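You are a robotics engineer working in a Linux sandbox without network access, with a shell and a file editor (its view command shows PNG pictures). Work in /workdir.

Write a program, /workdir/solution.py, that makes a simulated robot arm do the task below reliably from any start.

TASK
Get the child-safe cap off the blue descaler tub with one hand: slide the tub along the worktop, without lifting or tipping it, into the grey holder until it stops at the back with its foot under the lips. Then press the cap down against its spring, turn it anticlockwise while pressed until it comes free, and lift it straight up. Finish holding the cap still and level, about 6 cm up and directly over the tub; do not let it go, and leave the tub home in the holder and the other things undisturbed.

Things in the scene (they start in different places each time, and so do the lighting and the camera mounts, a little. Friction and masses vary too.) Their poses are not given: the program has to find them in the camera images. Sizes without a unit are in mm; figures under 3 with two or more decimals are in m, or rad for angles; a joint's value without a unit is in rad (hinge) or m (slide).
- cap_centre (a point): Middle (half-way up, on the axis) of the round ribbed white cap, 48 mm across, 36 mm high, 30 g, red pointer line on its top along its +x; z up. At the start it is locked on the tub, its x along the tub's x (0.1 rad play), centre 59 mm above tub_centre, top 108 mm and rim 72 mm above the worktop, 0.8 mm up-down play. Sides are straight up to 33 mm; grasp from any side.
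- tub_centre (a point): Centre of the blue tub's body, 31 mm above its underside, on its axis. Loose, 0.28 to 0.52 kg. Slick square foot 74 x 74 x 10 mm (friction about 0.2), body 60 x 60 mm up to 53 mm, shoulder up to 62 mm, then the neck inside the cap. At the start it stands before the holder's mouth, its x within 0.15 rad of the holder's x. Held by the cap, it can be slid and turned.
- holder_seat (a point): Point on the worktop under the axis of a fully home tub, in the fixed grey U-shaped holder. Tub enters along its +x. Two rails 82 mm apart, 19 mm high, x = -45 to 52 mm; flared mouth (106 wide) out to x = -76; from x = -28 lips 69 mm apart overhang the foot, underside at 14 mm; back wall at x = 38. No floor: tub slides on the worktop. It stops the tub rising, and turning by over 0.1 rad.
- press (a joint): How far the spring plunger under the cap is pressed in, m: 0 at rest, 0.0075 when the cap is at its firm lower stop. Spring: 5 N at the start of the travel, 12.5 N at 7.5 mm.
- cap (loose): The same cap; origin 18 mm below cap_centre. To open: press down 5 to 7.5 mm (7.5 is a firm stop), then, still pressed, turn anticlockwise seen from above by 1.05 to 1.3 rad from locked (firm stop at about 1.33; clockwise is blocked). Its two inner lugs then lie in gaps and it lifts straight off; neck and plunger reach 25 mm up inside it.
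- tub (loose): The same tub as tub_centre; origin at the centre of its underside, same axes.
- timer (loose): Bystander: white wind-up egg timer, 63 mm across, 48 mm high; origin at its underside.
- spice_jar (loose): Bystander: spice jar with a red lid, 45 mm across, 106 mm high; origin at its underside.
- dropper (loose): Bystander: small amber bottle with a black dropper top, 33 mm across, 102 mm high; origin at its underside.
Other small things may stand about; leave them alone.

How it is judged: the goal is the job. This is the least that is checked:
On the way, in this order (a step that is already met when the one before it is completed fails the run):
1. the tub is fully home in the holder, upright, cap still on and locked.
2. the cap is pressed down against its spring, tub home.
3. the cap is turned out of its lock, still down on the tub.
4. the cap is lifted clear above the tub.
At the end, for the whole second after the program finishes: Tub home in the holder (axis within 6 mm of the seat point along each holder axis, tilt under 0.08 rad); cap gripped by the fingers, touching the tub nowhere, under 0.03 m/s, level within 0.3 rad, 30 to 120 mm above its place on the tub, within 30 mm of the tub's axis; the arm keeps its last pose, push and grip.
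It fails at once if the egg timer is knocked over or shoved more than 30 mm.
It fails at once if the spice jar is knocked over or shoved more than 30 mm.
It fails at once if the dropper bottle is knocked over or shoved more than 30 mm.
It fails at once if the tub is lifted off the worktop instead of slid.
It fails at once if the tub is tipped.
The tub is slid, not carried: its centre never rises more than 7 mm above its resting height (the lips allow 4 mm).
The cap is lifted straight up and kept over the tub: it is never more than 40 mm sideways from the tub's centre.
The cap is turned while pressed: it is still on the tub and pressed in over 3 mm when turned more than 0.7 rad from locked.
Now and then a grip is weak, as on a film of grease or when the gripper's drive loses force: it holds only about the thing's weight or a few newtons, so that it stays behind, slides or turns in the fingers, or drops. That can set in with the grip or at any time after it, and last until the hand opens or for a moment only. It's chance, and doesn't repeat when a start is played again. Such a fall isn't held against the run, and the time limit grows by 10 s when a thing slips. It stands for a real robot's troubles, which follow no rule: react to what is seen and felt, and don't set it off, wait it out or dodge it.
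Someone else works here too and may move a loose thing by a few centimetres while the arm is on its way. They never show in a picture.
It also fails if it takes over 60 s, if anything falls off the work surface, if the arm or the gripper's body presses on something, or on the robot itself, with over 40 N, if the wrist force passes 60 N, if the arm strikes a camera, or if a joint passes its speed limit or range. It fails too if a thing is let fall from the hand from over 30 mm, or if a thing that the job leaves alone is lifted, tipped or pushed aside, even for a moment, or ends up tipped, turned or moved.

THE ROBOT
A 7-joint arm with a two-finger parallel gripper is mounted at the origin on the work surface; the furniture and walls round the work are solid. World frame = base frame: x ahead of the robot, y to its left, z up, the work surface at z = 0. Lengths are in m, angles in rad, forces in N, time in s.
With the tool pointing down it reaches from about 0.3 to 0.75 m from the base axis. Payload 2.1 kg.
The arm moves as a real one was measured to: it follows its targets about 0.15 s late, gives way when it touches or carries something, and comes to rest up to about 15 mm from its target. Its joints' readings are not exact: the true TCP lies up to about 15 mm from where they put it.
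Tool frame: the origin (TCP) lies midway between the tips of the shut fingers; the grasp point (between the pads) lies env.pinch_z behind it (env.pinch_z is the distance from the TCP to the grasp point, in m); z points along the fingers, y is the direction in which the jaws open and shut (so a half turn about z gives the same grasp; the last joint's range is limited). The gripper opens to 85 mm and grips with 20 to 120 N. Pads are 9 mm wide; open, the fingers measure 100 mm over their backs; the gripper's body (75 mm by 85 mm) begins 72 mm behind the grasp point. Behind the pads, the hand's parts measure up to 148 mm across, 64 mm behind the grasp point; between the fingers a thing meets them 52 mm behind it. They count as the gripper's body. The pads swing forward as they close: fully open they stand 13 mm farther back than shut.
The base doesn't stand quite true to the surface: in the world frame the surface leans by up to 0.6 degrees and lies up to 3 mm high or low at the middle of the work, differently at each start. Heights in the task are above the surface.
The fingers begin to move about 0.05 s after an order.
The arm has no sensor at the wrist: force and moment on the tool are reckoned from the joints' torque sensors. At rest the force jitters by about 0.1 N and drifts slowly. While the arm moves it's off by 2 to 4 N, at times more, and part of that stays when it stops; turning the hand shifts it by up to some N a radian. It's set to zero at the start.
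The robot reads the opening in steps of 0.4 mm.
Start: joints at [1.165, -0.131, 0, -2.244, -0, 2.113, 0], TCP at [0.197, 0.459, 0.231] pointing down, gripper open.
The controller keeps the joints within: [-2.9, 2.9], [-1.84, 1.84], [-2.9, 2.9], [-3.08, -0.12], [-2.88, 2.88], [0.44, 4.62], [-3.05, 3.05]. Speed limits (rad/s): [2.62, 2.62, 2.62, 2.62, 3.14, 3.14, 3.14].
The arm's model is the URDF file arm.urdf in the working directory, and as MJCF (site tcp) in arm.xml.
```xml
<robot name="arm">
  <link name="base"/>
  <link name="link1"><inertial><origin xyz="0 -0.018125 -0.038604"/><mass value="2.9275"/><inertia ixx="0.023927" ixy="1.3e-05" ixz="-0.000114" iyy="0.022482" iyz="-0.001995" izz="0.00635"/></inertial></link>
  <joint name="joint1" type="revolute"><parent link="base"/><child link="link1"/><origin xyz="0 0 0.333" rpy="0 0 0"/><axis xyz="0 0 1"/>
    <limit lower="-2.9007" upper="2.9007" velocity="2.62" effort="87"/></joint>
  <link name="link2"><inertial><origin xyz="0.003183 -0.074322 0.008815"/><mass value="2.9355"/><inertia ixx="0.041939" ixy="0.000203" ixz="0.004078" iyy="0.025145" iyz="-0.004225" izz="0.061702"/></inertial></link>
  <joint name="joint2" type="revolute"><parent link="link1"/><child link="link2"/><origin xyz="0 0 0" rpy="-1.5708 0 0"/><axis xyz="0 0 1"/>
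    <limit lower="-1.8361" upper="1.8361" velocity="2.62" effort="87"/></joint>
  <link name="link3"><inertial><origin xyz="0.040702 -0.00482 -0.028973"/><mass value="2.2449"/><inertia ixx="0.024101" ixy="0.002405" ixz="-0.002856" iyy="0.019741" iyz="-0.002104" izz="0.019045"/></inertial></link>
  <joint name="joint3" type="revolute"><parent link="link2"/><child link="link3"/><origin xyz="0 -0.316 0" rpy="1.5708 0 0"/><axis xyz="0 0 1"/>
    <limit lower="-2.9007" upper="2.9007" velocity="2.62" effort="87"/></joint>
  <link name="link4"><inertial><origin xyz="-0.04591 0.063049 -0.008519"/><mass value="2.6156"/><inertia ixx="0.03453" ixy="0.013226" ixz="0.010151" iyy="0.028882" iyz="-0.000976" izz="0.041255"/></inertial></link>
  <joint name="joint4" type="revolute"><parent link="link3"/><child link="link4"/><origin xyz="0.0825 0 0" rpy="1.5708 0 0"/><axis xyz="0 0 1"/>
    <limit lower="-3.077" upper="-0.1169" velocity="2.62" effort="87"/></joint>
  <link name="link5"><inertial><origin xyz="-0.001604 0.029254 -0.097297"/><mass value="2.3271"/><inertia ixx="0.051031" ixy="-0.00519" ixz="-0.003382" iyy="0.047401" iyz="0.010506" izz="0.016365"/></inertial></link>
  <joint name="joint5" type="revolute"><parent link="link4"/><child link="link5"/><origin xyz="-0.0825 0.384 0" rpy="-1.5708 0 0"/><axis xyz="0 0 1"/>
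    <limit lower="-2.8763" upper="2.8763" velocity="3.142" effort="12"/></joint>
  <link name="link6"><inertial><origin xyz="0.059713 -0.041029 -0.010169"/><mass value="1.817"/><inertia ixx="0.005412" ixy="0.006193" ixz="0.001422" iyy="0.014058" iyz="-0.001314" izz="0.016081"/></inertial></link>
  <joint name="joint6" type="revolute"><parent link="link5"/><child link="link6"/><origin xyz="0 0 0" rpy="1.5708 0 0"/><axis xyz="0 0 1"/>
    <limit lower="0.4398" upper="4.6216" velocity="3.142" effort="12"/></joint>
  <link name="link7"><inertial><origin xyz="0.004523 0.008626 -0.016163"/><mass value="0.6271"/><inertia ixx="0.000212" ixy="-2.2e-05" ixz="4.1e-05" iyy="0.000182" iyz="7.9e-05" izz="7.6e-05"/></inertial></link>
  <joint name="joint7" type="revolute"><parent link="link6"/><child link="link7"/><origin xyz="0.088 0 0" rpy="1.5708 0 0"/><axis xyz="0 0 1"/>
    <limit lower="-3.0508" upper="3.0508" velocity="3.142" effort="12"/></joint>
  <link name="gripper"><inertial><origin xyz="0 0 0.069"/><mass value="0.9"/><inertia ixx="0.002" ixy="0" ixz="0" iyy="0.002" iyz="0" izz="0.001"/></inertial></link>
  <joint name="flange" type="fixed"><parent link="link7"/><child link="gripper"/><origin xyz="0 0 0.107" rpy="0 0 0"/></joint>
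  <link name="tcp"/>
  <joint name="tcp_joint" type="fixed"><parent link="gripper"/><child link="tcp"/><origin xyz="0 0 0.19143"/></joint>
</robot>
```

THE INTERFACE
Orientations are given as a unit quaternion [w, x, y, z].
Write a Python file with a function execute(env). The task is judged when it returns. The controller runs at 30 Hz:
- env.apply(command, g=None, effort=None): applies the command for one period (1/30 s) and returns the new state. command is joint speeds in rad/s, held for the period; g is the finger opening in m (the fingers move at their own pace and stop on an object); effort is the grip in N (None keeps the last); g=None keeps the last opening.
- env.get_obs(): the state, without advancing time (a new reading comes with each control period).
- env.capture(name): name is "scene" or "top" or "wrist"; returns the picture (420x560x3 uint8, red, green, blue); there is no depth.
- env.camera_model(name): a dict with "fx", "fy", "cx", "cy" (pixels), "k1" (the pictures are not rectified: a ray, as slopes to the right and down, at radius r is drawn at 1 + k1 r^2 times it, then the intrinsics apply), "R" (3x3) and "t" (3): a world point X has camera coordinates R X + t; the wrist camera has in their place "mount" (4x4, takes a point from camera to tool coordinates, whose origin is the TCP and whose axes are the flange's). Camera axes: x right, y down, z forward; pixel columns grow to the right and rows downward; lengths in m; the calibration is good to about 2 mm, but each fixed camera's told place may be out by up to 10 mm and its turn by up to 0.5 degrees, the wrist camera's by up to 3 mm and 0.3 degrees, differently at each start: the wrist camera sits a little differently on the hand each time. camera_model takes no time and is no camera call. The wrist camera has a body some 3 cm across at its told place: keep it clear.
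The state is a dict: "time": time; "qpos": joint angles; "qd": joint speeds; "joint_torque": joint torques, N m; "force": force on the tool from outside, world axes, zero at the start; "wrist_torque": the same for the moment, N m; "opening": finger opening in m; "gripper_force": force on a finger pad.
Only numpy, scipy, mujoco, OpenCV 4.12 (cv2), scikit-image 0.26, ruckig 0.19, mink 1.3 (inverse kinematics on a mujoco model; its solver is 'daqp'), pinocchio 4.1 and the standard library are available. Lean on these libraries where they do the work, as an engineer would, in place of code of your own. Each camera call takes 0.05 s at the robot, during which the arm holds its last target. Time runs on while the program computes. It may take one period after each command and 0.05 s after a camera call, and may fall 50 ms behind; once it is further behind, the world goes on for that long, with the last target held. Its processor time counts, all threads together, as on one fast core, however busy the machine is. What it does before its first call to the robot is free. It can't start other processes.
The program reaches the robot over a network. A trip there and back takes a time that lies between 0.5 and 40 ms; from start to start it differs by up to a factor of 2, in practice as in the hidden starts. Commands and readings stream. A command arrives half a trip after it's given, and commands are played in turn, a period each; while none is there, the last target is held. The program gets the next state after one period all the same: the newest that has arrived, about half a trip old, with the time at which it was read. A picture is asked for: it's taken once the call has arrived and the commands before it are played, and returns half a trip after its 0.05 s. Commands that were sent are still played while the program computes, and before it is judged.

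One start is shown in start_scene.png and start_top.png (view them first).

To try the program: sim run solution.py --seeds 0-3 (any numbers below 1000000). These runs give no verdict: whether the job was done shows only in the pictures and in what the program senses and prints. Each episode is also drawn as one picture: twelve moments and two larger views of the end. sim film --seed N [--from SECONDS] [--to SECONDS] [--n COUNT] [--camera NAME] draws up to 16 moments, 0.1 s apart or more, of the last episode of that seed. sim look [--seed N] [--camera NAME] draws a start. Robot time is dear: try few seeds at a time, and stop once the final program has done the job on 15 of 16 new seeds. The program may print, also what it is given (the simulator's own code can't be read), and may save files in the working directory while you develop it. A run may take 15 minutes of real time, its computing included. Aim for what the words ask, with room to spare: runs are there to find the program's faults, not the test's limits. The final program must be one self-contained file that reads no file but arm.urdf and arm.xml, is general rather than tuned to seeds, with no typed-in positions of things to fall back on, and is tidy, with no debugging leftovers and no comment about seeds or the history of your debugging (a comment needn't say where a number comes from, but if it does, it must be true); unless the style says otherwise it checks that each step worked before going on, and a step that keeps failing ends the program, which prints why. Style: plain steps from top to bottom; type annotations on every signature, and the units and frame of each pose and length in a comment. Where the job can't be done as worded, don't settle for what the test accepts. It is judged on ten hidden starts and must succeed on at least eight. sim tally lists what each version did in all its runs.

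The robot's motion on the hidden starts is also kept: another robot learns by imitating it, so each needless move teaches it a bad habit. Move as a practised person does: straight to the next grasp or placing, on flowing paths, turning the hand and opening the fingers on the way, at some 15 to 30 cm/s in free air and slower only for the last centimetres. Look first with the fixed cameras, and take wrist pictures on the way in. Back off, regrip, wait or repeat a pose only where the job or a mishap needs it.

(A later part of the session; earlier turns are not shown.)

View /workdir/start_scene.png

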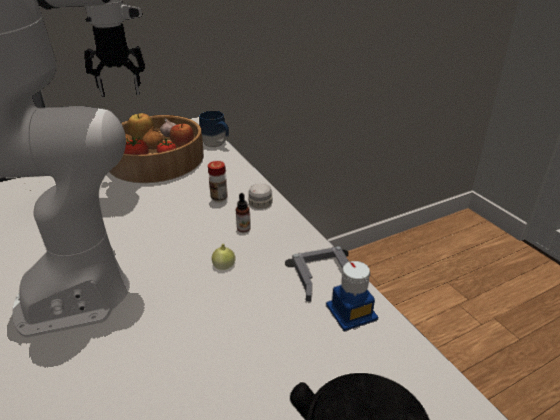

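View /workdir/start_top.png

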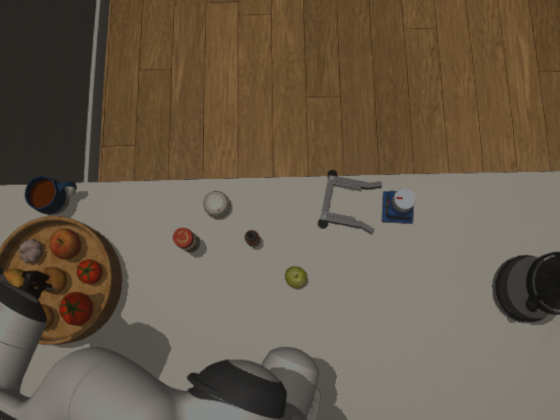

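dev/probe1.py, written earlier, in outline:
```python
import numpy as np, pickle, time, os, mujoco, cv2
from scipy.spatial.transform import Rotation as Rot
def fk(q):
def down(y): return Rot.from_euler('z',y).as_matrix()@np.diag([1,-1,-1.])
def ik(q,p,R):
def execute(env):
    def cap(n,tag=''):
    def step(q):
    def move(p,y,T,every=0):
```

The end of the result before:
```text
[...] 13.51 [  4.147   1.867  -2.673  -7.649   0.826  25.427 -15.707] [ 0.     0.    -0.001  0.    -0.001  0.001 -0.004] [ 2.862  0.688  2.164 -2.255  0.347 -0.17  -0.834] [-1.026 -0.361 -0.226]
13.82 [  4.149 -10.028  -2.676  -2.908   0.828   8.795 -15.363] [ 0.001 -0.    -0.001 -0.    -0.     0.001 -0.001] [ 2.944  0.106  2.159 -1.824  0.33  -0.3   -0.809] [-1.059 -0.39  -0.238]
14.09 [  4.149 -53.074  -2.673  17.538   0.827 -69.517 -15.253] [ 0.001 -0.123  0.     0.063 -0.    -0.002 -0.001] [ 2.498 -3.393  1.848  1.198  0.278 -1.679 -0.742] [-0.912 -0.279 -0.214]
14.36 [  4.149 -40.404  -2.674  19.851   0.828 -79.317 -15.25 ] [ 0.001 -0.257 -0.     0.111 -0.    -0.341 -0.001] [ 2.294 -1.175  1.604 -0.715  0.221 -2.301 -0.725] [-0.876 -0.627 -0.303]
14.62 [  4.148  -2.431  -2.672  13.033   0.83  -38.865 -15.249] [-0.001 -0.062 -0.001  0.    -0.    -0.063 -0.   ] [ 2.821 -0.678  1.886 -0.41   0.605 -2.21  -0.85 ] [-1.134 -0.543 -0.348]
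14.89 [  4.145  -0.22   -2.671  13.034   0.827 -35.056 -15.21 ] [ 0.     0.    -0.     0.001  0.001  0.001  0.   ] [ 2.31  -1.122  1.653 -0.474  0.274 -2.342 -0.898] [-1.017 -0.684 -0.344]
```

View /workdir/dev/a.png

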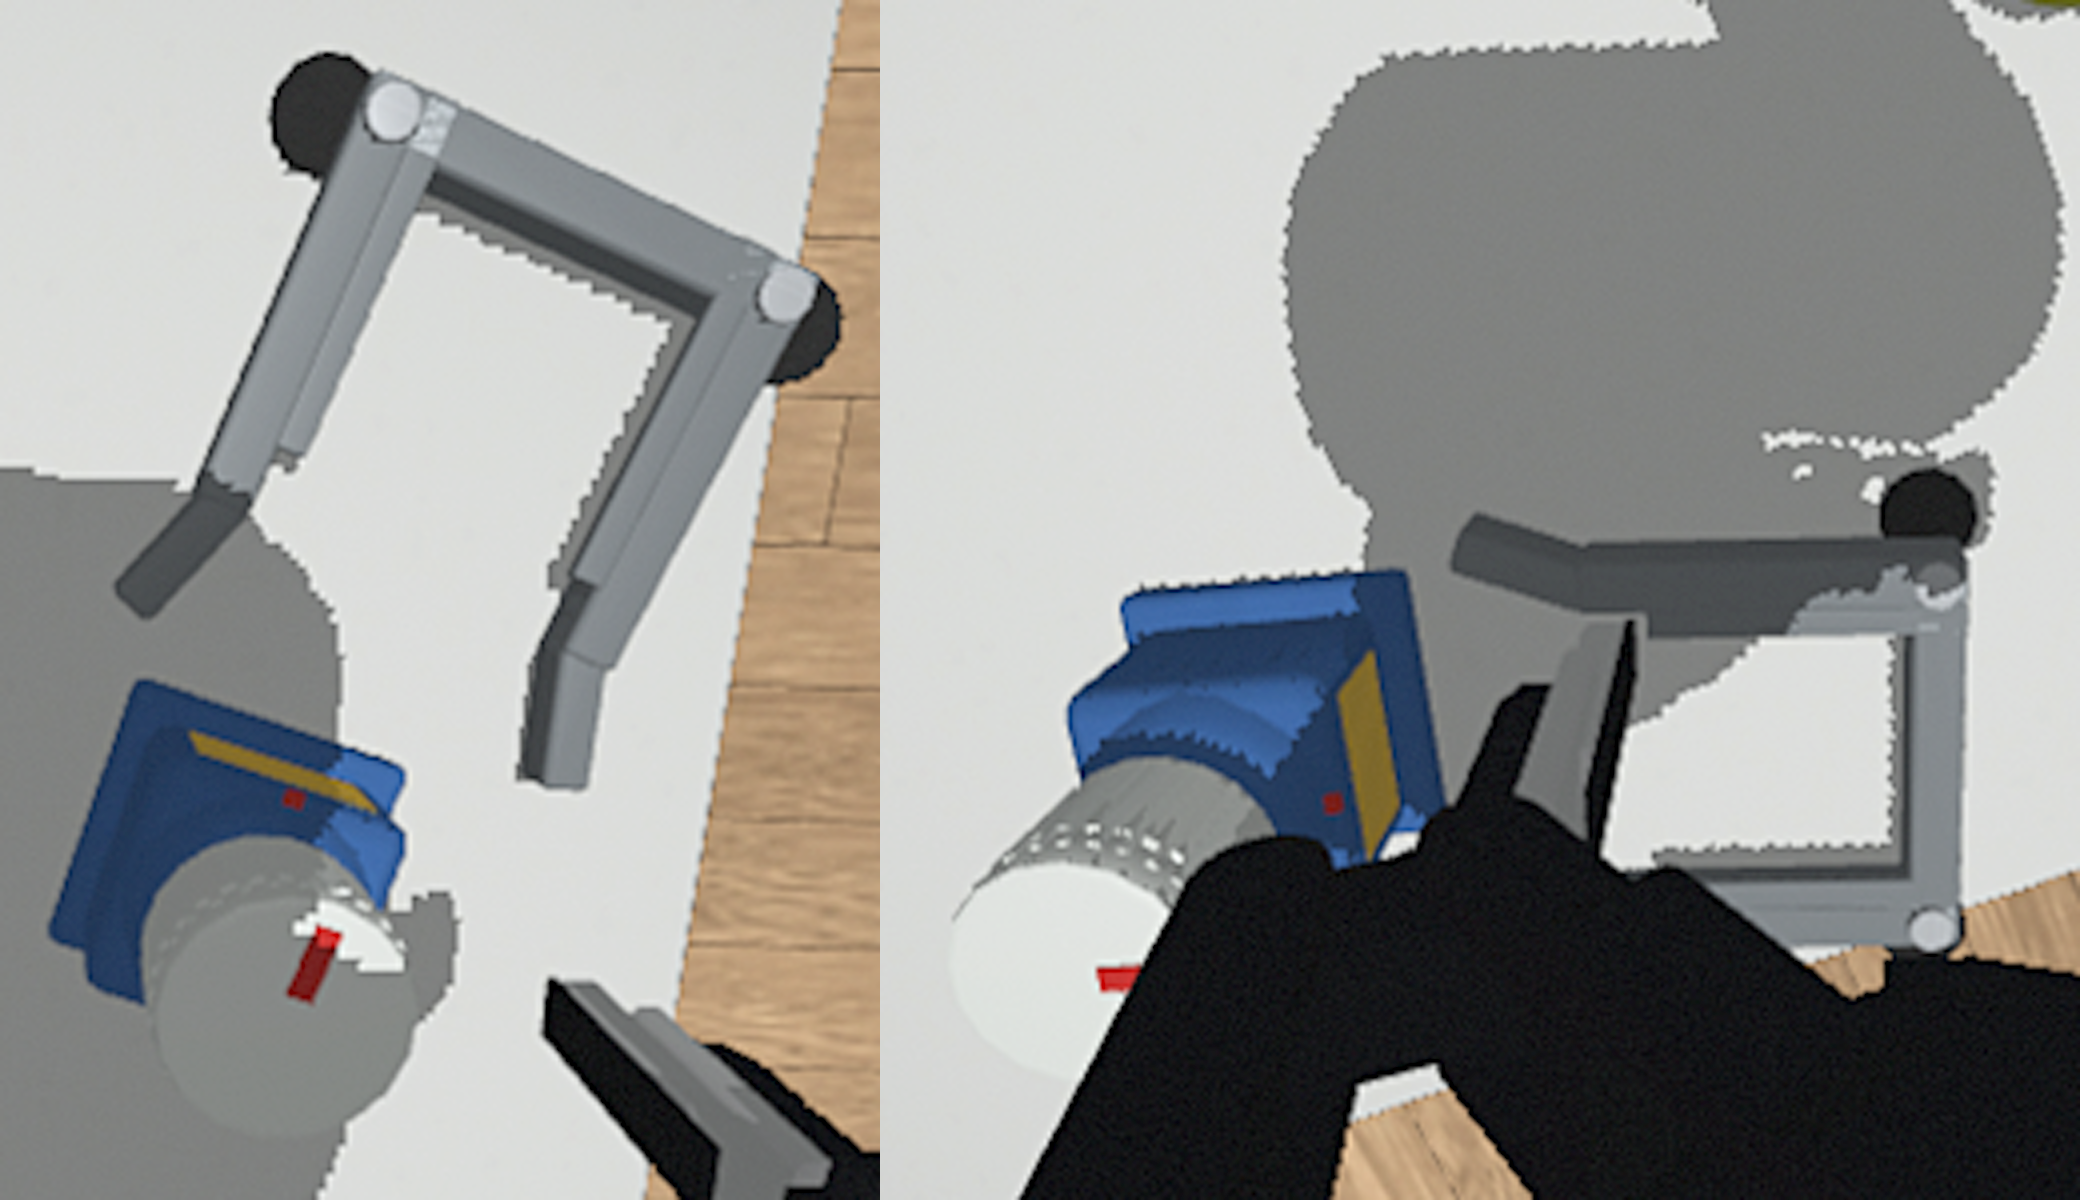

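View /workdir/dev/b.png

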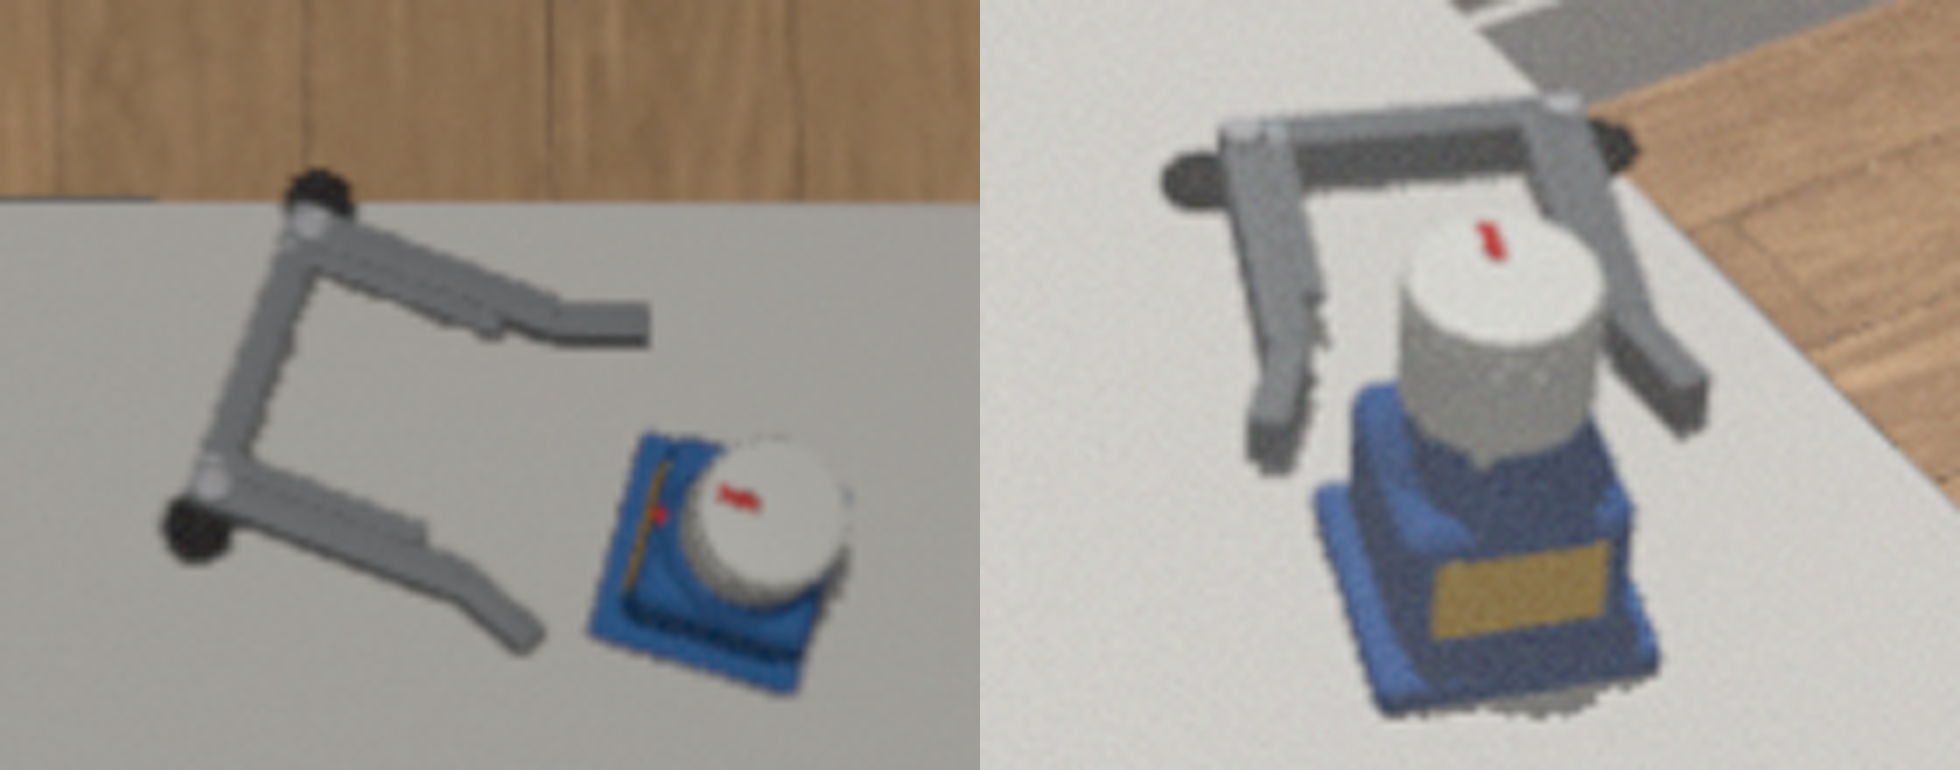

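```bash
cd /workdir; cat > dev/id.py <<'E'
import pickle,numpy as np,sys
sys.path.insert(0,'dev'); from probe1 import *
from scipy.optimize import least_squares
np.set_printoptions(precision=3,suppress=True,linewidth=200)
cams,pics,log=pickle.load(open('data/p1_1.pkl','rb'))
t=np.array([o['time'] for q,o in log]); Q=np.array([o['qpos'] for q,o in log]); T=np.array([q for q,o in log]); V=np.array([o['qd'] for q,o in log])
A=np.gradient(V,t,axis=0)
Js=[];Ms=[];C=[]
m.opt.gravity[:]=0
for q,v,a in zip(Q,V,A):
    Js.append(fk(q)[2]); d.qvel[:]=v; d.qacc[:]=a; mujoco.mj_inverse(m,d); Ms.append(d.qfrc_inverse.copy())
Js=np.array(Js);Ms=np.array(Ms)
dt=np.diff(t,prepend=0); ok=np.convolve(dt>0.045,np.ones(5),'same')==0
Kq=np.array([40,30,50,25,35,25,10.]);Dq=np.array([4,6,5,5,3,2,1.])
def tq(p):
    Td=np.array([np.interp(t-p[0],t,T[:,j]) for j in range(7)]).T
    e=Td-Q
    Kx=np.r_[[p[1]]*3,[p[2]]*3];Dx=np.r_[[p[3]]*3,[p[4]]*3]
    w=Kx*np.einsum('nij,nj->ni',Js,e)-Dx*np.einsum('nij,nj->ni',Js,V)
    return Kq*e-Dq*V*p[5]+np.einsum('nij,ni->nj',Js,w)-Ms
def res(p):
    r=tq(p)-p[6:13]*np.sign(V)-p[13:20]
    return np.r_[r[(abs(V)>0.015)&ok[:,None]],.3*p[13:20],.01*p[6:13]]
for kx in (400,750):
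  s=least_squares(res,np.r_[.03,kx,15,37,2,1,[.5]*7,[0]*7],loss='soft_l1',f_scale=.2); print(s.x,np.std(s.fun))
r=tq(s.x)
for i in range(0,len(t),8): print(round(t[i],2),V[i],r[i])
E
python dev/id.py
cat > dev/rect.py <<'E'
import pickle,numpy as np,sys
sys.path.insert(0,'dev'); from probe1 import *
cams,pics,log=pickle.load(open('data/p1_1.pkl','rb'))
c=cams['wrist']
def rect(p,z,x0,y0,yaw,s=5,W=900,H=800):
    P,R,_=fk(p[4]['qpos']); T=np.eye(4);T[:3,:3]=R;T[:3,3]=P; T=np.linalg.inv(T@c['mount'])
    u,v=np.meshgrid((np.arange(W)-W/2)/s/1000,-(np.arange(H)-H/2)/s/1000)
    X=np.stack([x0+u*np.cos(yaw)-v*np.sin(yaw),y0+u*np.sin(yaw)+v*np.cos(yaw),z+0*u],-1)@T[:3,:3].T+T[:3,3]
    r=X[...,:2]/X[...,2:]; r*=1+c['k1']*(r**2).sum(-1,keepdims=True)
    im=cv2.remap(p[2][...,::-1].copy(),(r[...,0]*c['fx']+c['cx']).astype('f'),(r[...,1]*c['fy']+c['cy']).astype('f'),cv2.INTER_CUBIC)
    im=(255*(im/255.)**.7).astype(np.uint8)
    for k in range(0,W,50): im[::4,k]=(0,0,255)
    for k in range(0,H,50): im[k,::4]=(0,0,255)
    return im
W={p[1]:p for p in pics if p[0]=='wrist'}
cv2.imwrite('dev/a.png',np.hstack([rect(W['low'],.019,.432,-.135,1.17),rect(W['up'],.019,.432,-.135,1.17)]))
E
python dev/rect.py
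```

View /workdir/dev/a.png

```text
[  0.072 181.551  -2.633   5.104  -0.027   0.923   0.446  -0.136  -0.188   0.475  -0.      0.898   0.129   0.16   -0.265   0.48    0.159  -0.     -0.136   0.05 ] 0.3420360182149175
[  0.072 181.551  -2.633   5.104  -0.027   0.923   0.446  -0.136  -0.188   0.475   0.      0.898   0.129   0.16   -0.265   0.48    0.159  -0.     -0.136   0.05 ] 0.3420360567963892
0.14 [-0.     0.001  0.001  0.    -0.     0.001  0.001] [-0.006  0.011 -0.013 -0.106 -0.002  0.062 -0.001]
0.41 [-0.    -0.001 -0.    -0.    -0.001 -0.002 -0.   ] [-0.099 -0.058 -0.036 -0.257 -0.034  0.024  0.018]
0.68 [-0.05  -0.019 -0.016 -0.061  0.001  0.001  0.027] [ 0.084 -0.257  0.508 -0.599 -0.193 -0.13   0.132]
0.94 [-0.147 -0.234 -0.008 -0.257 -0.     0.002  0.22 ] [-0.091  0.452  0.427 -0.609 -0.257 -0.223  0.151]
1.21 [-0.278 -0.405 -0.013 -0.422  0.001 -0.     0.348] [-0.073  0.483  0.569 -0.398 -0.381 -0.288  0.163]
1.48 [-0.464 -0.534 -0.02  -0.513  0.     0.001  0.409] [-0.169  0.692  0.629 -0.384 -0.512 -0.718  0.186]
1.74 [-0.718 -0.603 -0.025 -0.488  0.001 -0.111  0.356] [-0.277  0.573  0.732 -0.494 -0.691 -1.087  0.212]
2.01 [-1.016 -0.51  -0.017 -0.356  0.002 -0.116  0.2  ] [-0.389 -0.267  0.845 -0.257 -0.881 -0.964  0.229]
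2.33 [-1.183 -0.095 -0.01  -0.072 -0.005  0.001  0.052] [-2.742 -1.215 -0.164 -0.014 -0.884 -0.314  0.315]
2.64 [-1.044  0.236 -0.008  0.111 -0.004  0.222  0.105] [-2.232 -0.656  0.509  1.431 -0.812  0.955  0.303]
2.96 [-0.723  0.569 -0.007  0.368 -0.002  0.219  0.279] [-2.031 -0.747  0.535  1.51  -0.561  1.004  0.307]
3.28 [-0.451  0.529 -0.003  0.417  0.003  0.092  0.318] [-1.939 -0.311  0.244  1.392 -0.315  0.897  0.307]
3.6 [-0.274  0.374 -0.004  0.345  0.     0.028  0.301] [-1.529 -0.271  0.566  1.197 -0.214  0.798  0.258]
3.92 [-0.136  0.229 -0.001  0.225 -0.001  0.003  0.206] [-1.298  0.054  0.722  0.983 -0.096  0.643  0.225]
4.23 [-0.048  0.088  0.003  0.09  -0.     0.001  0.09 ] [-0.966  0.287  0.961  0.827 -0.022  0.437  0.199]
4.56 [-0.003  0.003  0.002  0.005 -0.001  0.001  0.016] [-0.83   0.273  1.036  0.801  0.005  0.332  0.18 ]
4.82 [-0.001 -0.     0.001  0.     0.     0.001  0.002] [-0.728  0.136  1.123  0.776 -0.001  0.323  0.179]
5.09 [-0.     0.     0.    -0.     0.001  0.001  0.001] [-0.737  0.205  1.122  0.733 -0.002  0.319  0.178]
5.41 [-0.     0.    -0.001 -0.    -0.    -0.    -0.   ] [-0.716  0.171  1.15   0.765  0.002  0.335  0.18 ]
5.68 [ 0.     0.107  0.001 -0.007  0.001  0.077  0.   ] [-0.739 -1.238  1.123  0.675  0.005  0.914  0.179]
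5.94 [-0.001  0.234  0.    -0.137  0.001  0.348 -0.001] [-0.667 -0.097  1.174 -0.014  0.     0.764  0.18 ]
6.31 [ 0.     0.051 -0.001 -0.022  0.001  0.08   0.   ] [-0.716  0.693  1.14  -0.491  0.     0.675  0.179]
6.63 [ 0.    -0.001 -0.    -0.001 -0.001  0.002 -0.002] [-0.72  -0.09   1.132 -0.052  0.009  0.732  0.181]
6.9 [-0.     0.     0.001  0.     0.     0.001 -0.   ] [-0.685 -0.082  1.164 -0.075  0.004  0.728  0.18 ]
7.22 [-0.    -0.    -0.     0.     0.001  0.     0.   ] [-0.64  -0.04   1.209 -0.112 -0.     0.721  0.18 ]
7.48 [ 0.001 -0.001  0.012 -0.003 -0.001  0.     0.013] [-0.67  -0.265  0.948 -0.077  0.043  0.714  0.188]
7.75 [ 0.028 -0.009  0.061 -0.058  0.     0.014  0.093] [ 0.    -0.51   0.178 -0.382  0.157  0.581  0.208]
8.02 [ 0.209 -0.166  0.016 -0.187 -0.001  0.008  0.22 ] [ 0.254 -0.077  0.249 -0.386  0.185  0.527  0.167]
8.28 [ 0.276 -0.218  0.006 -0.232 -0.001  0.017  0.28 ] [ 0.545 -0.414  0.443 -0.207  0.168  0.575  0.149]
8.55 [ 0.274 -0.181  0.003 -0.185 -0.001  0.012  0.278] [ 0.703 -0.542  0.54  -0.282  0.133  0.594  0.143]
8.82 [ 0.183 -0.114  0.    -0.111 -0.     0.006  0.188] [ 0.883 -0.715  0.622 -0.306  0.073  0.635  0.16 ]
9.08 [ 0.056 -0.041  0.001 -0.038 -0.001  0.006  0.061] [ 0.806 -0.864  0.403 -0.281  0.033  0.67   0.187]
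9.35 [-0.001 -0.001  0.001 -0.    -0.     0.002  0.001] [ 0.47  -0.703  0.008 -0.278  0.044  0.676  0.202]
9.62 [-0.     0.001 -0.     0.001 -0.    -0.002 -0.002] [ 0.493 -0.695  0.047 -0.296  0.043  0.676  0.205]
9.88 [ 0.    -0.     0.001 -0.001 -0.001 -0.     0.001] [ 0.464 -0.736  0.014 -0.227  0.047  0.683  0.201]
10.31 [-0.    -0.001 -0.001 -0.005  0.002  0.007  0.002] [ 0.519 -0.68   0.071 -0.232  0.038  0.693  0.201]
10.58 [ 0.001  0.     0.001 -0.036  0.001  0.047  0.   ] [ 0.496 -0.354  0.037 -0.055  0.037  0.766  0.202]
10.84 [-0.    -0.001 -0.001 -0.035 -0.     0.049  0.   ] [ 0.475  0.1    0.021 -0.043  0.038  0.809  0.203]
11.11 [-0.     0.008  0.001 -0.001  0.     0.009 -0.   ] [ 0.471  0.141  0.008 -0.069  0.036  0.808  0.203]
11.38 [-0.    -0.    -0.002  0.001  0.     0.001 -0.001] [ 0.503  0.073  0.058 -0.028  0.036  0.798  0.204]
11.64 [-0.001  0.001 -0.    -0.     0.001  0.001  0.001] [0.538 0.082 0.077 0.018 0.033 0.805 0.201]
11.91 [ 0.021 -0.001  0.    -0.001  0.    -0.    -0.14 ] [ 0.091  0.048 -0.204  0.049  0.139  0.817 -0.057]
12.18 [-0.001  0.     0.002 -0.001 -0.001  0.002 -1.018] [-0.139  0.083 -0.445 -0.001  0.302  0.788 -0.033]
12.44 [ 0.     0.    -0.001  0.001  0.     0.003 -1.437] [-0.21   0.081 -0.5   -0.043  0.38   0.758 -0.045]
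12.71 [ 0.    -0.    -0.001 -0.001 -0.     0.    -1.184] [-0.102  0.099 -0.404 -0.045  0.317  0.745 -0.089]
12.98 [-0.    -0.     0.001  0.    -0.     0.    -0.476] [ 0.079  0.073 -0.225 -0.009  0.168  0.745 -0.128]
13.24 [-0.001 -0.     0.    -0.     0.001 -0.    -0.048] [ 0.166  0.067 -0.153 -0.007  0.087  0.746 -0.114]
13.51 [ 0.     0.    -0.001  0.    -0.001  0.001 -0.004] [ 0.166  0.128 -0.138 -0.059  0.087  0.738 -0.11 ]
13.82 [ 0.001 -0.    -0.001 -0.    -0.     0.001 -0.001] [ 0.158 -0.113 -0.138  0.129  0.083  0.608 -0.111]
14.09 [ 0.001 -0.123  0.     0.063 -0.    -0.002 -0.001] [ 0.201  0.38  -0.102 -0.259  0.079 -1.126 -0.109]
14.36 [ 0.001 -0.257 -0.     0.111 -0.    -0.341 -0.001] [ 0.243 -0.571 -0.057  0.478  0.085 -1.088 -0.11 ]
14.62 [-0.001 -0.062 -0.001  0.    -0.    -0.063 -0.   ] [ 0.192 -1.375 -0.125  0.785  0.083 -0.966 -0.108]
14.89 [ 0.     0.    -0.     0.001  0.001  0.001  0.   ] [ 0.194 -0.202 -0.124  0.249  0.081 -0.998 -0.109]
```

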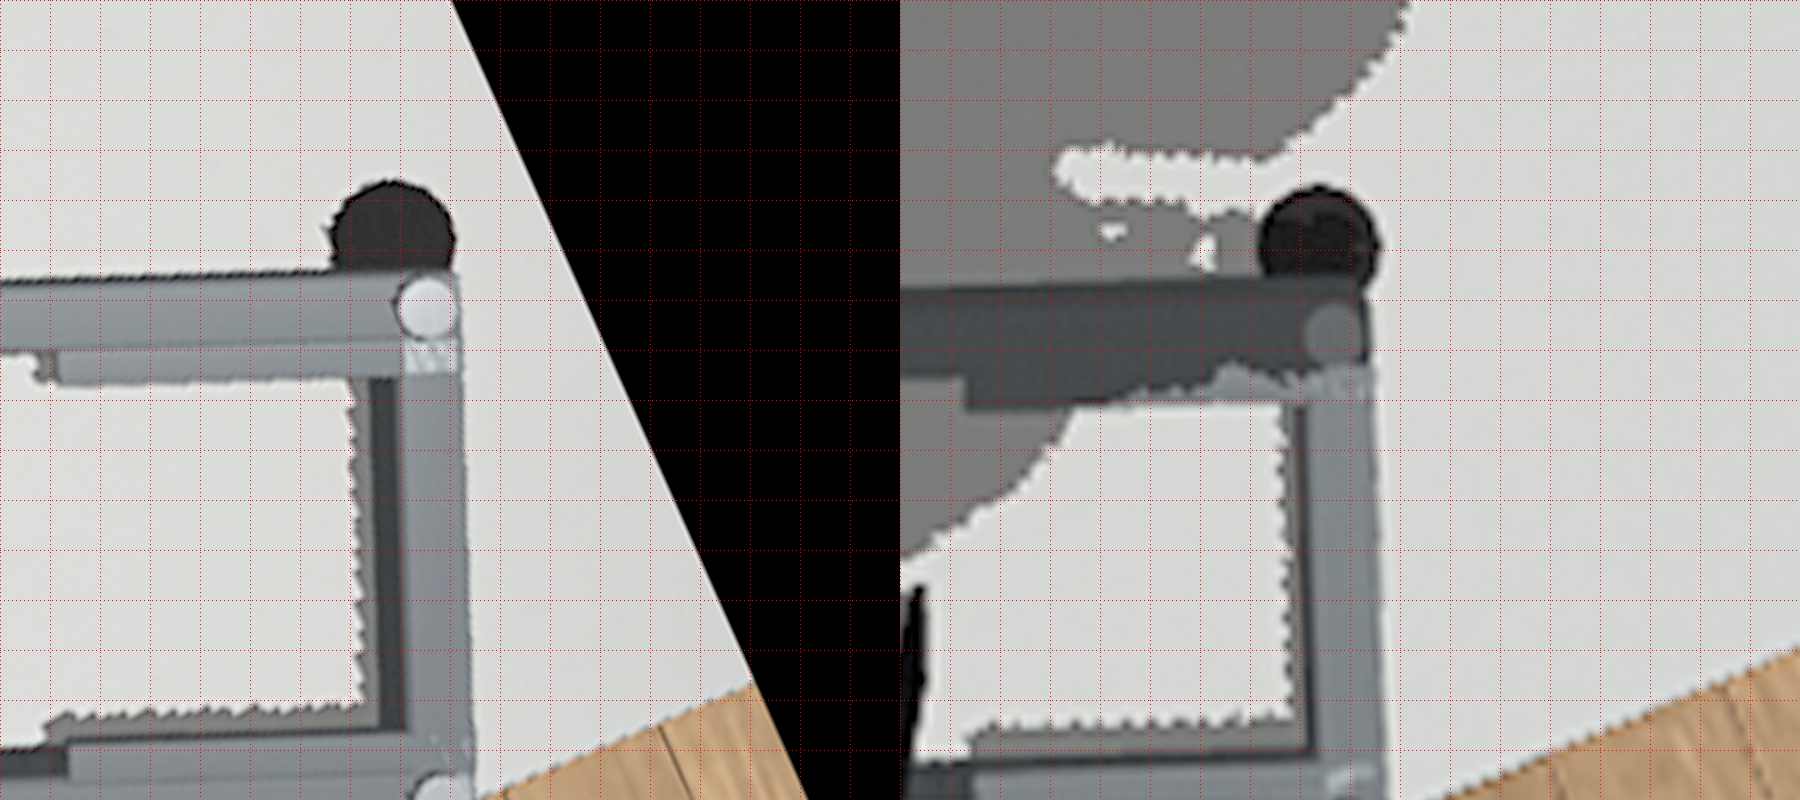

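```bash
cd /workdir; cat > dev/id2.py <<'E'
import pickle,numpy as np,sys,mujoco
from scipy.optimize import least_squares
from multiprocessing import Pool
np.set_printoptions(precision=3,suppress=True,linewidth=200)
cams,pics,log=pickle.load(open('data/p1_1.pkl','rb'))
t=np.array([o['time'] for q,o in log]); Q=np.array([o['qpos'] for q,o in log]); T=np.array([q for q,o in log])
m=mujoco.MjModel.from_xml_path('arm.xml'); m.opt.gravity[:]=0; h=m.opt.timestep=1/360; m.opt.integrator=3
m.dof_solimp[:,:2]=.999; m.dof_solref[:,0]=.006
tt=np.ravel(np.c_[t-1/30+1e-3,t]); TT=np.repeat(T,2,0); TT=np.r_[TT[:1],TT[:-1]]
o=np.argsort(tt);tt=tt[o]
ts=np.arange(0,t[-1]+.1,h)
def sim(p):
    d=mujoco.MjData(m); d.qpos[:]=Q[0]
    Td=np.array([np.interp(ts-p[0],tt,TT[:,j]) for j in range(7)]).T
    Kx=np.r_[[p[1]]*3,[p[2]]*3];Dx=np.r_[[p[3]]*3,[p[4]]*3]
    m.dof_frictionloss[:]=abs(p[5:12]); Kq=np.array([40,30,50,25,35,25,10.]); m.dof_damping[:]=abs(p[12:19])
    J=np.zeros((6,7)); out=[]
    for x in Td:
        mujoco.mj_step1(m,d); mujoco.mj_jacSite(m,d,J[:3],J[3:],0)
        Jf=J.copy(); r=-d.site_xmat[0][2::3]*p[26]; Jf[0]+=J[4]*r[2]-J[5]*r[1]; Jf[1]+=J[5]*r[0]-J[3]*r[2]; Jf[2]+=J[3]*r[1]-J[4]*r[0]
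        e=x-d.qpos
        d.qfrc_applied[:]=Kq*e+Jf.T@(Kx*(Jf@e)-Dx*(Jf@d.qvel))+d.qfrc_bias+p[19:26]
        out.append(d.qpos.copy()); mujoco.mj_step2(m,d)
    out=np.array(out); return np.array([np.interp(t,ts,out[:,j]) for j in range(7)]).T
p0=np.r_[.03,400,15,37,2,[.8,.8,.8,.8,.8,.6,.4],[4,6,5,5,3,2,1.],[0]*7,.19]
sc=np.r_[.03,300,10,20,1,[.5]*7,[2]*7,[.2]*7,.1]
def res(x): return np.r_[(sim(p0+x*sc)-Q).ravel()*1000,x*3]
if __name__=='__main__':
  with Pool(4) as P:
    def jac(x):
        r=P.map(res,[x]+[x+.02*e for e in np.eye(len(x))]); return (np.array(r[1:])-r[0]).T/.02
    print(np.std(res(0*p0)))
    s=least_squares(res,0*p0,jac,max_nfev=14); p=p0+s.x*sc
    print(p[:5],p[5:12],p[12:19],p[19:26],p[26],np.std((sim(p)-Q)*1000,0),sep='\n'); np.save('dev/dyn.npy',p)
E
time OMP_NUM_THREADS=1 OPENBLAS_NUM_THREADS=1 python dev/id2.py
```

```text
10.570879662343618
[  0.072 672.336  12.969  26.509   1.725]
[0.809 1.003 0.776 0.894 0.702 0.917 0.461]
[4.932 6.159 4.797 5.593 2.988 1.825 0.913]
[ 0.125  0.546 -0.165 -0.371 -0.008  0.148 -0.088]
0.1910169748039392
[0.582 1.001 0.35  0.459 0.027 0.634 0.369]

real	0m22.329s
user	1m5.445s
sys	0m0.175s
```

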